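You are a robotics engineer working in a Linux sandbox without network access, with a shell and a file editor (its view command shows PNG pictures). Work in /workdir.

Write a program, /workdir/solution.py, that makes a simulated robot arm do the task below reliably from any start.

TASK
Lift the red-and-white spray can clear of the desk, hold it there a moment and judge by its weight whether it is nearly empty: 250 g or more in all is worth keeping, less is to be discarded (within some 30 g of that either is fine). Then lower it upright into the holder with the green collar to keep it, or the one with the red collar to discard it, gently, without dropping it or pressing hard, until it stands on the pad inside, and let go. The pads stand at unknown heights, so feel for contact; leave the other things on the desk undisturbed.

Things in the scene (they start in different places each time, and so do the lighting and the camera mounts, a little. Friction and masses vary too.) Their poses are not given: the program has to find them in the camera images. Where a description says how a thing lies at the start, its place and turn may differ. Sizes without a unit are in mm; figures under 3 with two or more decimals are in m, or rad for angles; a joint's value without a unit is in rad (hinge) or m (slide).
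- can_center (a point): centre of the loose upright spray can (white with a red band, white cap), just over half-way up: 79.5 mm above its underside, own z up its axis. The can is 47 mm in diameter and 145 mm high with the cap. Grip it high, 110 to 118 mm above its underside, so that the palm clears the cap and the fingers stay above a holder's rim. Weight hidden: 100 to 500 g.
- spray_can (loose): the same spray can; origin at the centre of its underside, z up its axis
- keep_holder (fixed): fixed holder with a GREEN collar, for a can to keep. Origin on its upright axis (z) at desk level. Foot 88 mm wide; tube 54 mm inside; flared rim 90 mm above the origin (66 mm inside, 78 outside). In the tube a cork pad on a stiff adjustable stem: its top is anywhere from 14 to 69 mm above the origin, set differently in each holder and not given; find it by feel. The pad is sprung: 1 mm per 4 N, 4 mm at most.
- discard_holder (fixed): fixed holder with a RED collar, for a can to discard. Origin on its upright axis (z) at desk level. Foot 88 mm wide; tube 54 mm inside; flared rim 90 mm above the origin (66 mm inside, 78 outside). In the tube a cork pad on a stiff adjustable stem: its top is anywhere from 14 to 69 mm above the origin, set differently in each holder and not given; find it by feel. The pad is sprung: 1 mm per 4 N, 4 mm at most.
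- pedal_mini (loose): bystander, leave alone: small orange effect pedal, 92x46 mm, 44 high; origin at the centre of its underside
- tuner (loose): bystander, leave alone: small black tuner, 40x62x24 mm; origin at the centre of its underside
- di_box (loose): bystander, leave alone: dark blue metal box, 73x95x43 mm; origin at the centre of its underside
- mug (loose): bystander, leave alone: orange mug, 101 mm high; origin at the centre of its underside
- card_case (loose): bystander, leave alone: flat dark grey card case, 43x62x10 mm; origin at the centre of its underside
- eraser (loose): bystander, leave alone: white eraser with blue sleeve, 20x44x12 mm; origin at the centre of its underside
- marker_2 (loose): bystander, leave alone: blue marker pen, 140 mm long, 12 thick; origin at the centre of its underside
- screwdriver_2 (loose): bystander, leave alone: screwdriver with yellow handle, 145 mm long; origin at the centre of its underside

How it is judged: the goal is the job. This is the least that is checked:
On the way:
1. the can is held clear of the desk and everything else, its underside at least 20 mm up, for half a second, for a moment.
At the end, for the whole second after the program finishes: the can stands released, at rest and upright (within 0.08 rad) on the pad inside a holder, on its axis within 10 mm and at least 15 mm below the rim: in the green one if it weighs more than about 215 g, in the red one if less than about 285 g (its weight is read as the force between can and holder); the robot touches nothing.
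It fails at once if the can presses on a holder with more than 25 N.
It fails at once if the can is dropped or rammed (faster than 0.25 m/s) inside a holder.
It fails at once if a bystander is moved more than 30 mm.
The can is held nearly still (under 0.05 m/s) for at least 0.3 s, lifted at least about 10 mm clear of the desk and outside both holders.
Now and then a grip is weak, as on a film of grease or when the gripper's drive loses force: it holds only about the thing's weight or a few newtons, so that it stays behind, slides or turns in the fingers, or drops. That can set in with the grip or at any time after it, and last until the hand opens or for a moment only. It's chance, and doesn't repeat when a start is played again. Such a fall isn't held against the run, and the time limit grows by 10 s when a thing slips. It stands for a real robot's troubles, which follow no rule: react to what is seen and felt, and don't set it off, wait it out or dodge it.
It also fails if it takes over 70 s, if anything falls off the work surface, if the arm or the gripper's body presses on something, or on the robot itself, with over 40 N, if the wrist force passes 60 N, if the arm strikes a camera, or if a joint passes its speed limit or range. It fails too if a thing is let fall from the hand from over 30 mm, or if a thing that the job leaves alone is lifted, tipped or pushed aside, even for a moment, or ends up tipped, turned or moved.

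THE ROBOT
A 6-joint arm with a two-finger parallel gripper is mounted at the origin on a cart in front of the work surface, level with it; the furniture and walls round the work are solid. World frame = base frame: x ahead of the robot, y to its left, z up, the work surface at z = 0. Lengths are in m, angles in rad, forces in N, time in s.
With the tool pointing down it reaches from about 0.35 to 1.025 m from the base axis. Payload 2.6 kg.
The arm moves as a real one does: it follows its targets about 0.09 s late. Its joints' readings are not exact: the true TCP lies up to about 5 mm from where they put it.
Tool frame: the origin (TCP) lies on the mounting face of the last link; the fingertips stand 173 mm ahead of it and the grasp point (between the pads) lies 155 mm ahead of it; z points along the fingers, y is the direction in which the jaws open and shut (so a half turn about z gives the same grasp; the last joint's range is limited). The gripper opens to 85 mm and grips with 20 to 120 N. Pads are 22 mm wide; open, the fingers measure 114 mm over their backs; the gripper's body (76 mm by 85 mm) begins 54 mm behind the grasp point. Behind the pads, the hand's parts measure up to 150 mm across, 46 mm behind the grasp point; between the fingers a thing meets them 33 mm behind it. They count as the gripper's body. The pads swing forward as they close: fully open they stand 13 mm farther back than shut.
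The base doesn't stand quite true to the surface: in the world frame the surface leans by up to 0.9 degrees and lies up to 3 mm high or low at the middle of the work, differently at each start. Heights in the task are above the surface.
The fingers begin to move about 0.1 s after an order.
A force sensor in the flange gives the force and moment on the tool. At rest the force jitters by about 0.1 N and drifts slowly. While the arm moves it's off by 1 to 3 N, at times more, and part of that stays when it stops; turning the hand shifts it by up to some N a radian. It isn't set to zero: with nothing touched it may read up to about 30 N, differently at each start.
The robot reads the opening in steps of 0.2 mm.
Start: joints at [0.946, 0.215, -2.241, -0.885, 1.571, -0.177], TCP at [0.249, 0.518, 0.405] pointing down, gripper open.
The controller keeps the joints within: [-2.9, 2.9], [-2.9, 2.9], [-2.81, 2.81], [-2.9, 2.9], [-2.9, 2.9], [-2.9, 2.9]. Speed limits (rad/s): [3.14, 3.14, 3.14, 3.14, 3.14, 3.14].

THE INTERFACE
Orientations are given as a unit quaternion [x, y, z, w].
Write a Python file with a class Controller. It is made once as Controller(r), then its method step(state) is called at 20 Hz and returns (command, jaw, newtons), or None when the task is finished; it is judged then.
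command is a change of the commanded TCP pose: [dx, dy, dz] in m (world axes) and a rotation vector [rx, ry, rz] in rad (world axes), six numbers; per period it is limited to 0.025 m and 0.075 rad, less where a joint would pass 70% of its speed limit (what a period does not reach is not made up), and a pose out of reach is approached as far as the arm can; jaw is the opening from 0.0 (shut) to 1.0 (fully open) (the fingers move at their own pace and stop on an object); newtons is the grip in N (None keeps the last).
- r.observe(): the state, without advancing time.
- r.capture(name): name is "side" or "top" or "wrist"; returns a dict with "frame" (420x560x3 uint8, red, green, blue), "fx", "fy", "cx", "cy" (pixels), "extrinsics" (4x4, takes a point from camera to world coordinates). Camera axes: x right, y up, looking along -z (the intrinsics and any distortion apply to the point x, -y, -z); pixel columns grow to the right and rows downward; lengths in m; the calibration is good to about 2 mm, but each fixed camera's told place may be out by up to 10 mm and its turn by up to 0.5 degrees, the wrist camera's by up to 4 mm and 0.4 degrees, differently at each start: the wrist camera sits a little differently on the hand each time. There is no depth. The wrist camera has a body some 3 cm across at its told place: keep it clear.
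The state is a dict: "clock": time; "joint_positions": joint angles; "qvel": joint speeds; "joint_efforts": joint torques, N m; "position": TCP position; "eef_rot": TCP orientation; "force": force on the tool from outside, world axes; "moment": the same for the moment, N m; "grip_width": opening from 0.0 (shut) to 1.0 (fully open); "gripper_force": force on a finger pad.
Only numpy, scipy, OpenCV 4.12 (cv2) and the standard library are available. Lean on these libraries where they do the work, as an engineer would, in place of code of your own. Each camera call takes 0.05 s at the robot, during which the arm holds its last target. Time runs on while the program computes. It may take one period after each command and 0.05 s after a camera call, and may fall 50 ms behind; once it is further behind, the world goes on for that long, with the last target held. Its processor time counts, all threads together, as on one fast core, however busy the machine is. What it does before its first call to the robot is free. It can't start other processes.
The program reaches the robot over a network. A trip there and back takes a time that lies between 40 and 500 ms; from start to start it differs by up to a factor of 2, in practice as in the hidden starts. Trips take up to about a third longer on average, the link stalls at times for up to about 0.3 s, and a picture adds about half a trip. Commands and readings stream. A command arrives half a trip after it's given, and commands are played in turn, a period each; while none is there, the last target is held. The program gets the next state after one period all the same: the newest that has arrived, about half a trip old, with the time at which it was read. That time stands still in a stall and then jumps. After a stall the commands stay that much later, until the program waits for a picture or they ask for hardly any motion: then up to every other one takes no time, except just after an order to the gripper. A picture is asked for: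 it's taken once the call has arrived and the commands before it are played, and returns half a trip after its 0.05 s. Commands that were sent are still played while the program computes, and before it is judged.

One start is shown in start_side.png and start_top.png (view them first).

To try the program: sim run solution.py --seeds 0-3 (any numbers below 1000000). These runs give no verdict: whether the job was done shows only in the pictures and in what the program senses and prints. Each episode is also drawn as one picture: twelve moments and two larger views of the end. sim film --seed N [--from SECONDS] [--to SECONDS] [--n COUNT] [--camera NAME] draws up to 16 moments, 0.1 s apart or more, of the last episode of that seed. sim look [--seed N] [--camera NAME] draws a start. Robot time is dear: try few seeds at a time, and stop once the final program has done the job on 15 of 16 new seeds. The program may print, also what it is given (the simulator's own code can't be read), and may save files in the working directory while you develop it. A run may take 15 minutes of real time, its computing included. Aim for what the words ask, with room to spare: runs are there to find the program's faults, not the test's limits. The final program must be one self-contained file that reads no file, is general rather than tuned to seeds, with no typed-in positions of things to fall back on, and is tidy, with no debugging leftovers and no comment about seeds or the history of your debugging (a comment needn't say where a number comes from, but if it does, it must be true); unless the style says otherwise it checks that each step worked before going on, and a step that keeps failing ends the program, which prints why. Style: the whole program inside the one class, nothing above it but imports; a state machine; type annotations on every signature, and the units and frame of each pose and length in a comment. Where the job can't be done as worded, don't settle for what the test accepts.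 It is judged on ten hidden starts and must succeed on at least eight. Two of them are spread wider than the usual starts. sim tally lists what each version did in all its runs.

View /workdir/start_side.png

View /workdir/start_top.png

```bash
cd /workdir; ls -la; sim --help; sim run --help; sim look --help; sim film --help; nproc; python3 -V
```

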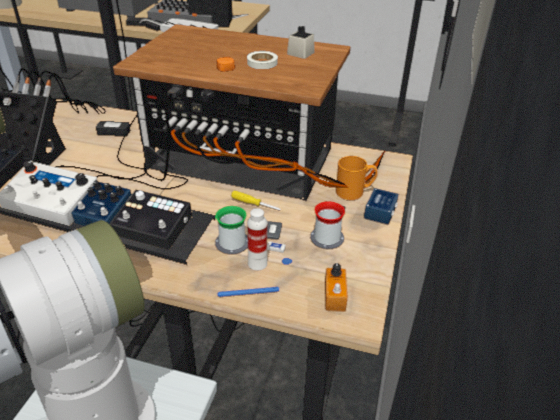

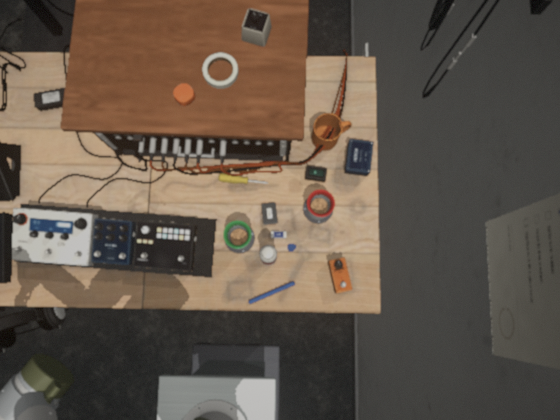

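```text
total 732
drwxr-xr-x  3 agent agent   4096 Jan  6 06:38 .
drwxr-xr-x 23 root  root    4096 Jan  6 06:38 ..
drwxr-xr-x  2 agent agent   4096 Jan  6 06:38 pics
-rw-r--r--  1 agent agent 416937 Jan  1  1970 start_side.png
-rw-r--r--  1 agent agent 315990 Jan  1  1970 start_top.png
usage: sim [-h] {run,look,film,tally} ...

positional arguments:
  {run,look,film,tally}

options:
  -h, --help            show this help message and exit
usage: sim run [-h] [--seeds SEEDS] [--film] program

positional arguments:
  program

options:
  -h, --help     show this help message and exit
  --seeds SEEDS
  --film
usage: sim look [-h] [--seed SEED] [--camera CAMERA]

options:
  -h, --help       show this help message and exit
  --seed SEED
  --camera CAMERA
usage: sim film [-h] [--seed SEED] [--from START] [--to STOP] [--n N]
                [--camera CAMERA]

options:
  -h, --help       show this help message and exit
  --seed SEED
  --from START
  --to STOP
  --n N
  --camera CAMERA
4
Python 3.13.15
```

```bash
cd /workdir; for s in 1 2 3 4 5 6; do sim look --seed $s --camera top; sim look --seed $s --camera side; done; sim look --seed 1 --camera wrist; ls pics; sim tally; python3 -c "import cv2,scipy,numpy;print(cv2.__version__,scipy.__version__,numpy.__version__)"; pip list 2>/dev/null
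```

```text
picture: /workdir/pics/look_1.png
picture: /workdir/pics/look_2.png
picture: /workdir/pics/look_3.png
picture: /workdir/pics/look_4.png
picture: /workdir/pics/look_5.png
picture: /workdir/pics/look_6.png
picture: /workdir/pics/look_7.png
picture: /workdir/pics/look_8.png
picture: /workdir/pics/look_9.png
picture: /workdir/pics/look_10.png
picture: /workdir/pics/look_11.png
picture: /workdir/pics/look_12.png
picture: /workdir/pics/look_13.png
look_1.png
look_10.png
look_11.png
look_12.png
look_13.png
look_2.png
look_3.png
look_4.png
look_5.png
look_6.png
look_7.png
look_8.png
look_9.png
no runs yet
4.12.0 1.16.1 2.3.5
```

```bash
cd /workdir; python3 -c "
import cv2,numpy as np
I=[cv2.imread(f'pics/look_{i}.png') for i in range(1,14)]
print([i.shape for i in I])
cv2.imwrite('m1.png',np.vstack([np.hstack(I[0:6:2]),np.hstack(I[6:12:2])]))
cv2.imwrite('m2.png',np.vstack([np.hstack(I[1:6:2]),np.hstack(I[7:12:2])]))
"
```

View /workdir/m1.png

View /workdir/m2.png

View /workdir/pics/look_13.png

```text
[(420, 560, 3), (420, 560, 3), (420, 560, 3), (420, 560, 3), (420, 560, 3), (420, 560, 3), (420, 560, 3), (420, 560, 3), (420, 560, 3), (420, 560, 3), (420, 560, 3), (420, 560, 3), (420, 560, 3)]
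```

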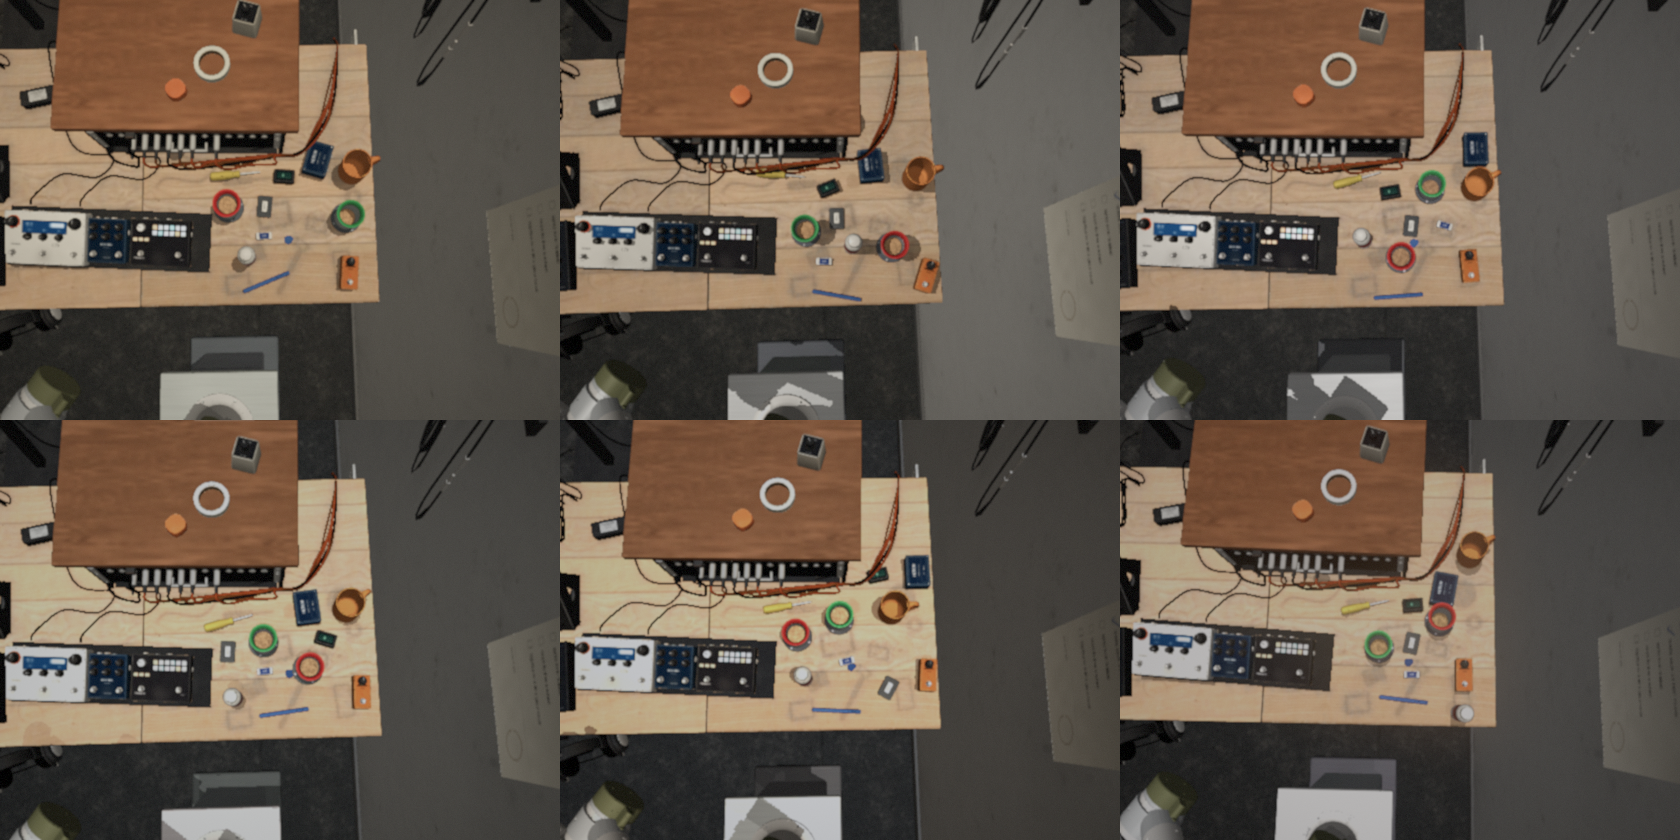

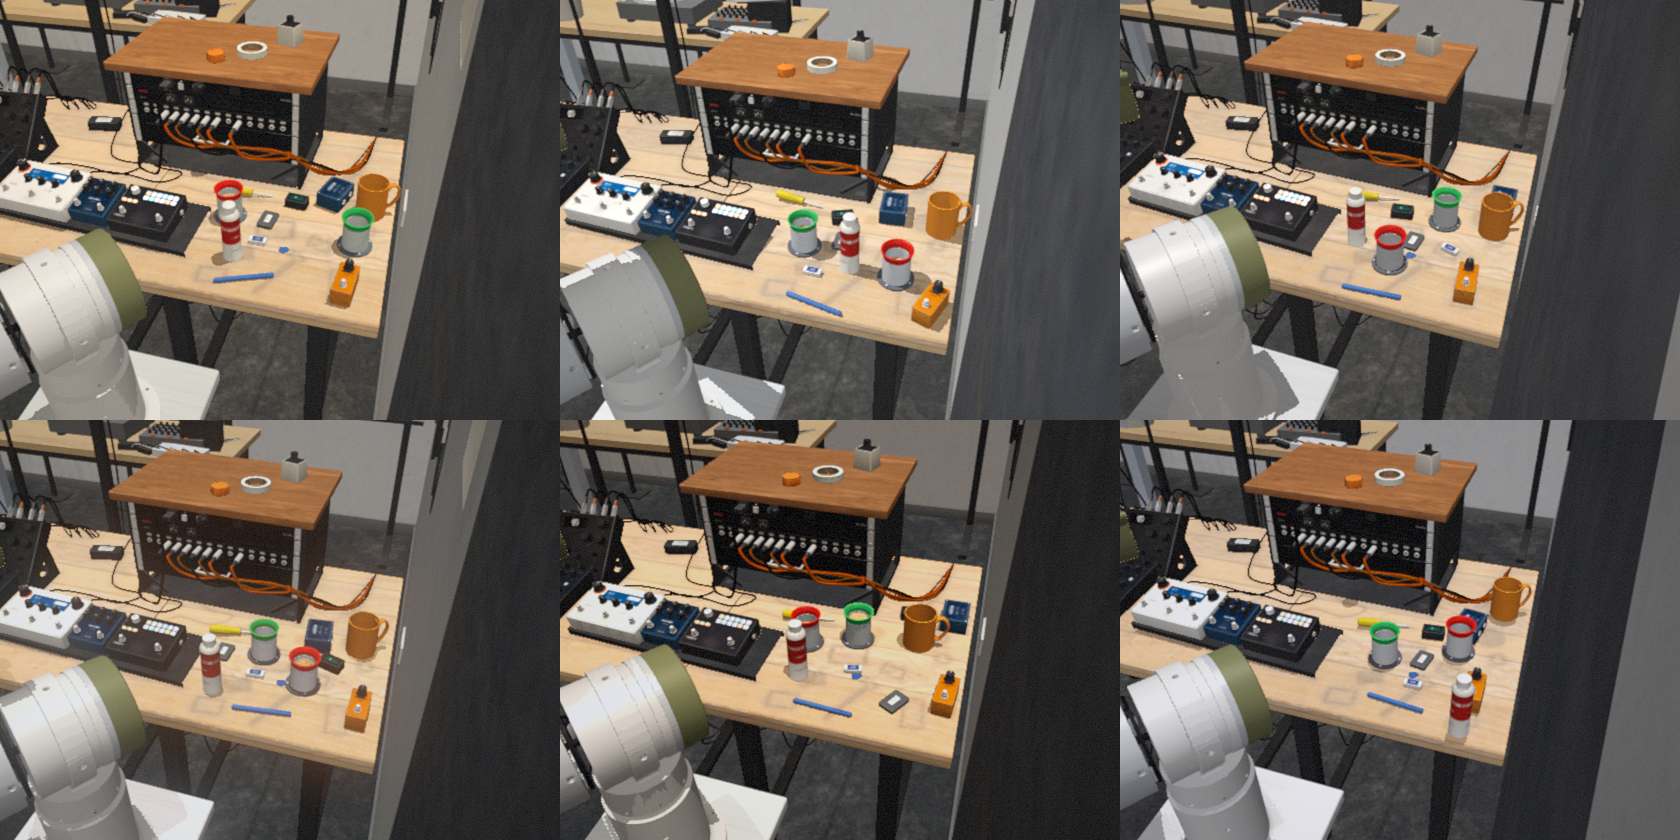

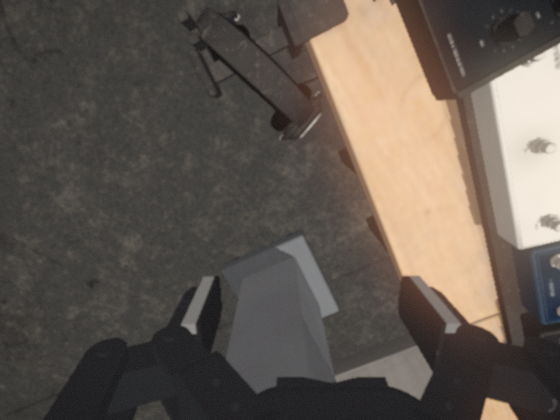

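```bash
cd /workdir; mkdir -p data; cat > probe.py <<'E'
import numpy as np, pickle, time, os
class Controller:
    def __init__(s,r):
        s.r=r; s.n=0
    def step(s,st):
        s.n+=1
        if s.n==1:
            print(st)
            d={}
            for c in ('top','side','wrist'):
                d[c]=s.r.capture(c); print(c,{k:v for k,v in d[c].items() if k!='frame'}, s.r.observe()['clock'])
            d['st']=st
            pickle.dump(d,open(f'/workdir/data/probe_{time.time():.2f}.pkl','wb'))
        print(st['clock'],st['force'])
        if s.n>6: return None
        return np.zeros(6),1.0,None
E
sim run probe.py --seeds 0-1; ls data
```

```text
seed 0: ran (2.36 s)
  peaks (forces smoothed over 0.04 s; joint_speed as a share of its limit): {'wrist_N': 0.06, 'joint_speed': 0.0}
  printed:
    {'clock': 0.0, 'joint_positions': array([ 0.94553857,  0.21505006, -2.24105665, -0.88051922,  1.57081284,
           -0.17750381]), 'qvel': array([ 0.00242913, -0.00148489, -0.00212794, -0.00134794, -0.001776  ,
           -0.00010988]), 'joint_efforts': array([-3.22175998e-01, -5.75183209e+01,  3.12401040e+01, -6.58723878e+00,
           -3.30111548e-03,  1.81375440e-03]), 'position': array([0.24873189, 0.51804661, 0.40354281]), 'eef_rot': array([ 0.84644368,  0.53247288, -0.00222419,  0.00088984]), 'force': array([ 2.94895958,  5.24141209, -8.75215894]), 'moment': array([ 0.12303342, -0.1657581 , -0.05724413]), 'gripper_force': 0.0, 'grip_width': 1.0008899297423888}
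    top {'fx': 481.86289103912395, 'fy': 481.86289103912395, 'cx': 268.8236576689257, 'cy': 209.13583130928893, 'extrinsics': array([[-2.39889294e-04,  9.85899127e-01, -1.67340530e-01,
             3.97311811e-01],
           [-9.99979569e-01, -1.30542759e-03, -6.25751295e-03,
            -1.30325555e-01],
           [-6.38772750e-03,  1.67335610e-01,  9.85879298e-01,
             1.37635092e+00],
           [ 0.00000000e+00,  0.00000000e+00,  0.00000000e+00,
             1.00000000e+00]])} 0.175
    side {'fx': 527.3887526132762, 'fy': 527.3887526132762, 'cx': 274.9502616427008, 'cy': 205.2463578703107, 'extrinsics': array([[ 0.25352254,  0.58653241, -0.76922432, -0.42041644],
           [-0.96690777,  0.13017598, -0.21941647, -0.43937789],
           [-0.02856034,  0.79939599,  0.60012529,  0.86432489],
           [ 0.        ,  0.        ,  0.        ,  1.        ]])} 0.4
    wrist {'fx': 308.80175913262934, 'fy': 308.80175913262934, 'cx': 279.7392330174358, 'cy': 213.3247838009455, 'extrinsics': array([[ 9.01932163e-01,  4.09429815e-01,  1.37424887e-01,
             2.67948238e-01],
           [-4.31877497e-01,  8.55381845e-01,  2.86013509e-01,
             5.97811742e-01],
           [-4.48295443e-04, -3.17315499e-01,  9.48319921e-01,
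             3.72936382e-01],
           [ 0.00000000e+00,  0.00000000e+00,  0.00000000e+00,
             1.00000000e+00]])} 0.6333
    0.0 [ 2.94895958  5.24141209 -8.75215894]
    0.6833 [ 2.87166549  4.76639466 -8.60604698]
    0.7333 [ 2.82205977  5.09455971 -8.90556733]
    0.7833 [ 2.70284106  5.28865911 -8.83702816]
    0.8333 [ 2.95567126  4.92376444 -8.58771188]
    0.8833 [ 2.85172273  5.06618626 -8.69981314]
    0.9333 [ 2.87847837  5.12191511 -9.11104945]
seed 1: ran (2.42 s)
  peaks (forces smoothed over 0.04 s; joint_speed as a share of its limit): {'wrist_N': 0.06, 'joint_speed': 0.0}
  printed:
    {'clock': 0.0, 'joint_positions': array([ 0.94565454,  0.21502822, -2.24676419, -0.88060543,  1.57082581,
           -0.17749945]), 'qvel': array([-0.00014899,  0.00068975, -0.00383164,  0.00060911,  0.00298652,
            0.00202483]), 'joint_efforts': array([-8.04220689e-01, -5.66355478e+01,  2.20211100e+01, -6.50409500e+00,
           -3.49001164e-03,  4.24873972e-03]), 'position': array([0.24748224, 0.5164286 , 0.40089335]), 'eef_rot': array([ 0.846405  ,  0.5325144 , -0.00482232,  0.00193303]), 'force': array([ 0.66270503, -5.30087136, -2.26506693]), 'moment': array([-0.05057798,  0.02524786, -0.06505858]), 'gripper_force': 0.0, 'grip_width': 1.0008899297423888}
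    top {'fx': 481.86289103912395, 'fy': 481.86289103912395, 'cx': 268.8236576689257, 'cy': 209.13583130928893, 'extrinsics': array([[-0.01895347,  0.99115021, -0.13138506,  0.40876166],
           [-0.99981751, -0.01847516,  0.00485866, -0.12689299],
           [ 0.0023883 ,  0.13145317,  0.9913195 ,  1.36826618],
           [ 0.        ,  0.        ,  0.        ,  1.        ]])} 0.1833
    side {'fx': 527.3887526132762, 'fy': 527.3887526132762, 'cx': 274.9502616427008, 'cy': 205.2463578703107, 'extrinsics': array([[ 0.25065646,  0.61669603, -0.74622875, -0.39183772],
           [-0.96803419,  0.15249658, -0.19913463, -0.42684223],
           [-0.00900821,  0.77228933,  0.63520709,  0.90011638],
           [ 0.        ,  0.        ,  0.        ,  1.        ]])} 0.4333
    wrist {'fx': 308.80175913262934, 'fy': 308.80175913262934, 'cx': 279.7392330174358, 'cy': 213.3247838009455, 'extrinsics': array([[ 0.90197747,  0.4082493 ,  0.14060281,  0.26655957],
           [-0.43178054,  0.85393282,  0.29045534,  0.59601025],
           [-0.00148717, -0.32269373,  0.94650227,  0.36976833],
           [ 0.        ,  0.        ,  0.        ,  1.        ]])} 0.6833
    0.0 [ 0.66270503 -5.30087136 -2.26506693]
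    0.7333 [ 0.62471433 -5.13469353 -2.25915376]
    0.7833 [ 0.63267969 -5.18154648 -2.2595791 ]
    0.8333 [ 0.60054949 -5.07649538 -2.10765587]
    0.8833 [ 0.61143977 -5.06657199 -2.52134167]
    0.9333 [ 0.48610866 -4.84542205 -2.29157877]
    0.9833 [ 0.49513187 -5.06385346 -2.37187604]
seed 0 drawn, picture: /workdir/pics/film_2_0.png
seed 1 drawn, picture: /workdir/pics/film_2_1.png
2 run
probe_1799217589.36.pkl
probe_1799217590.67.pkl
```

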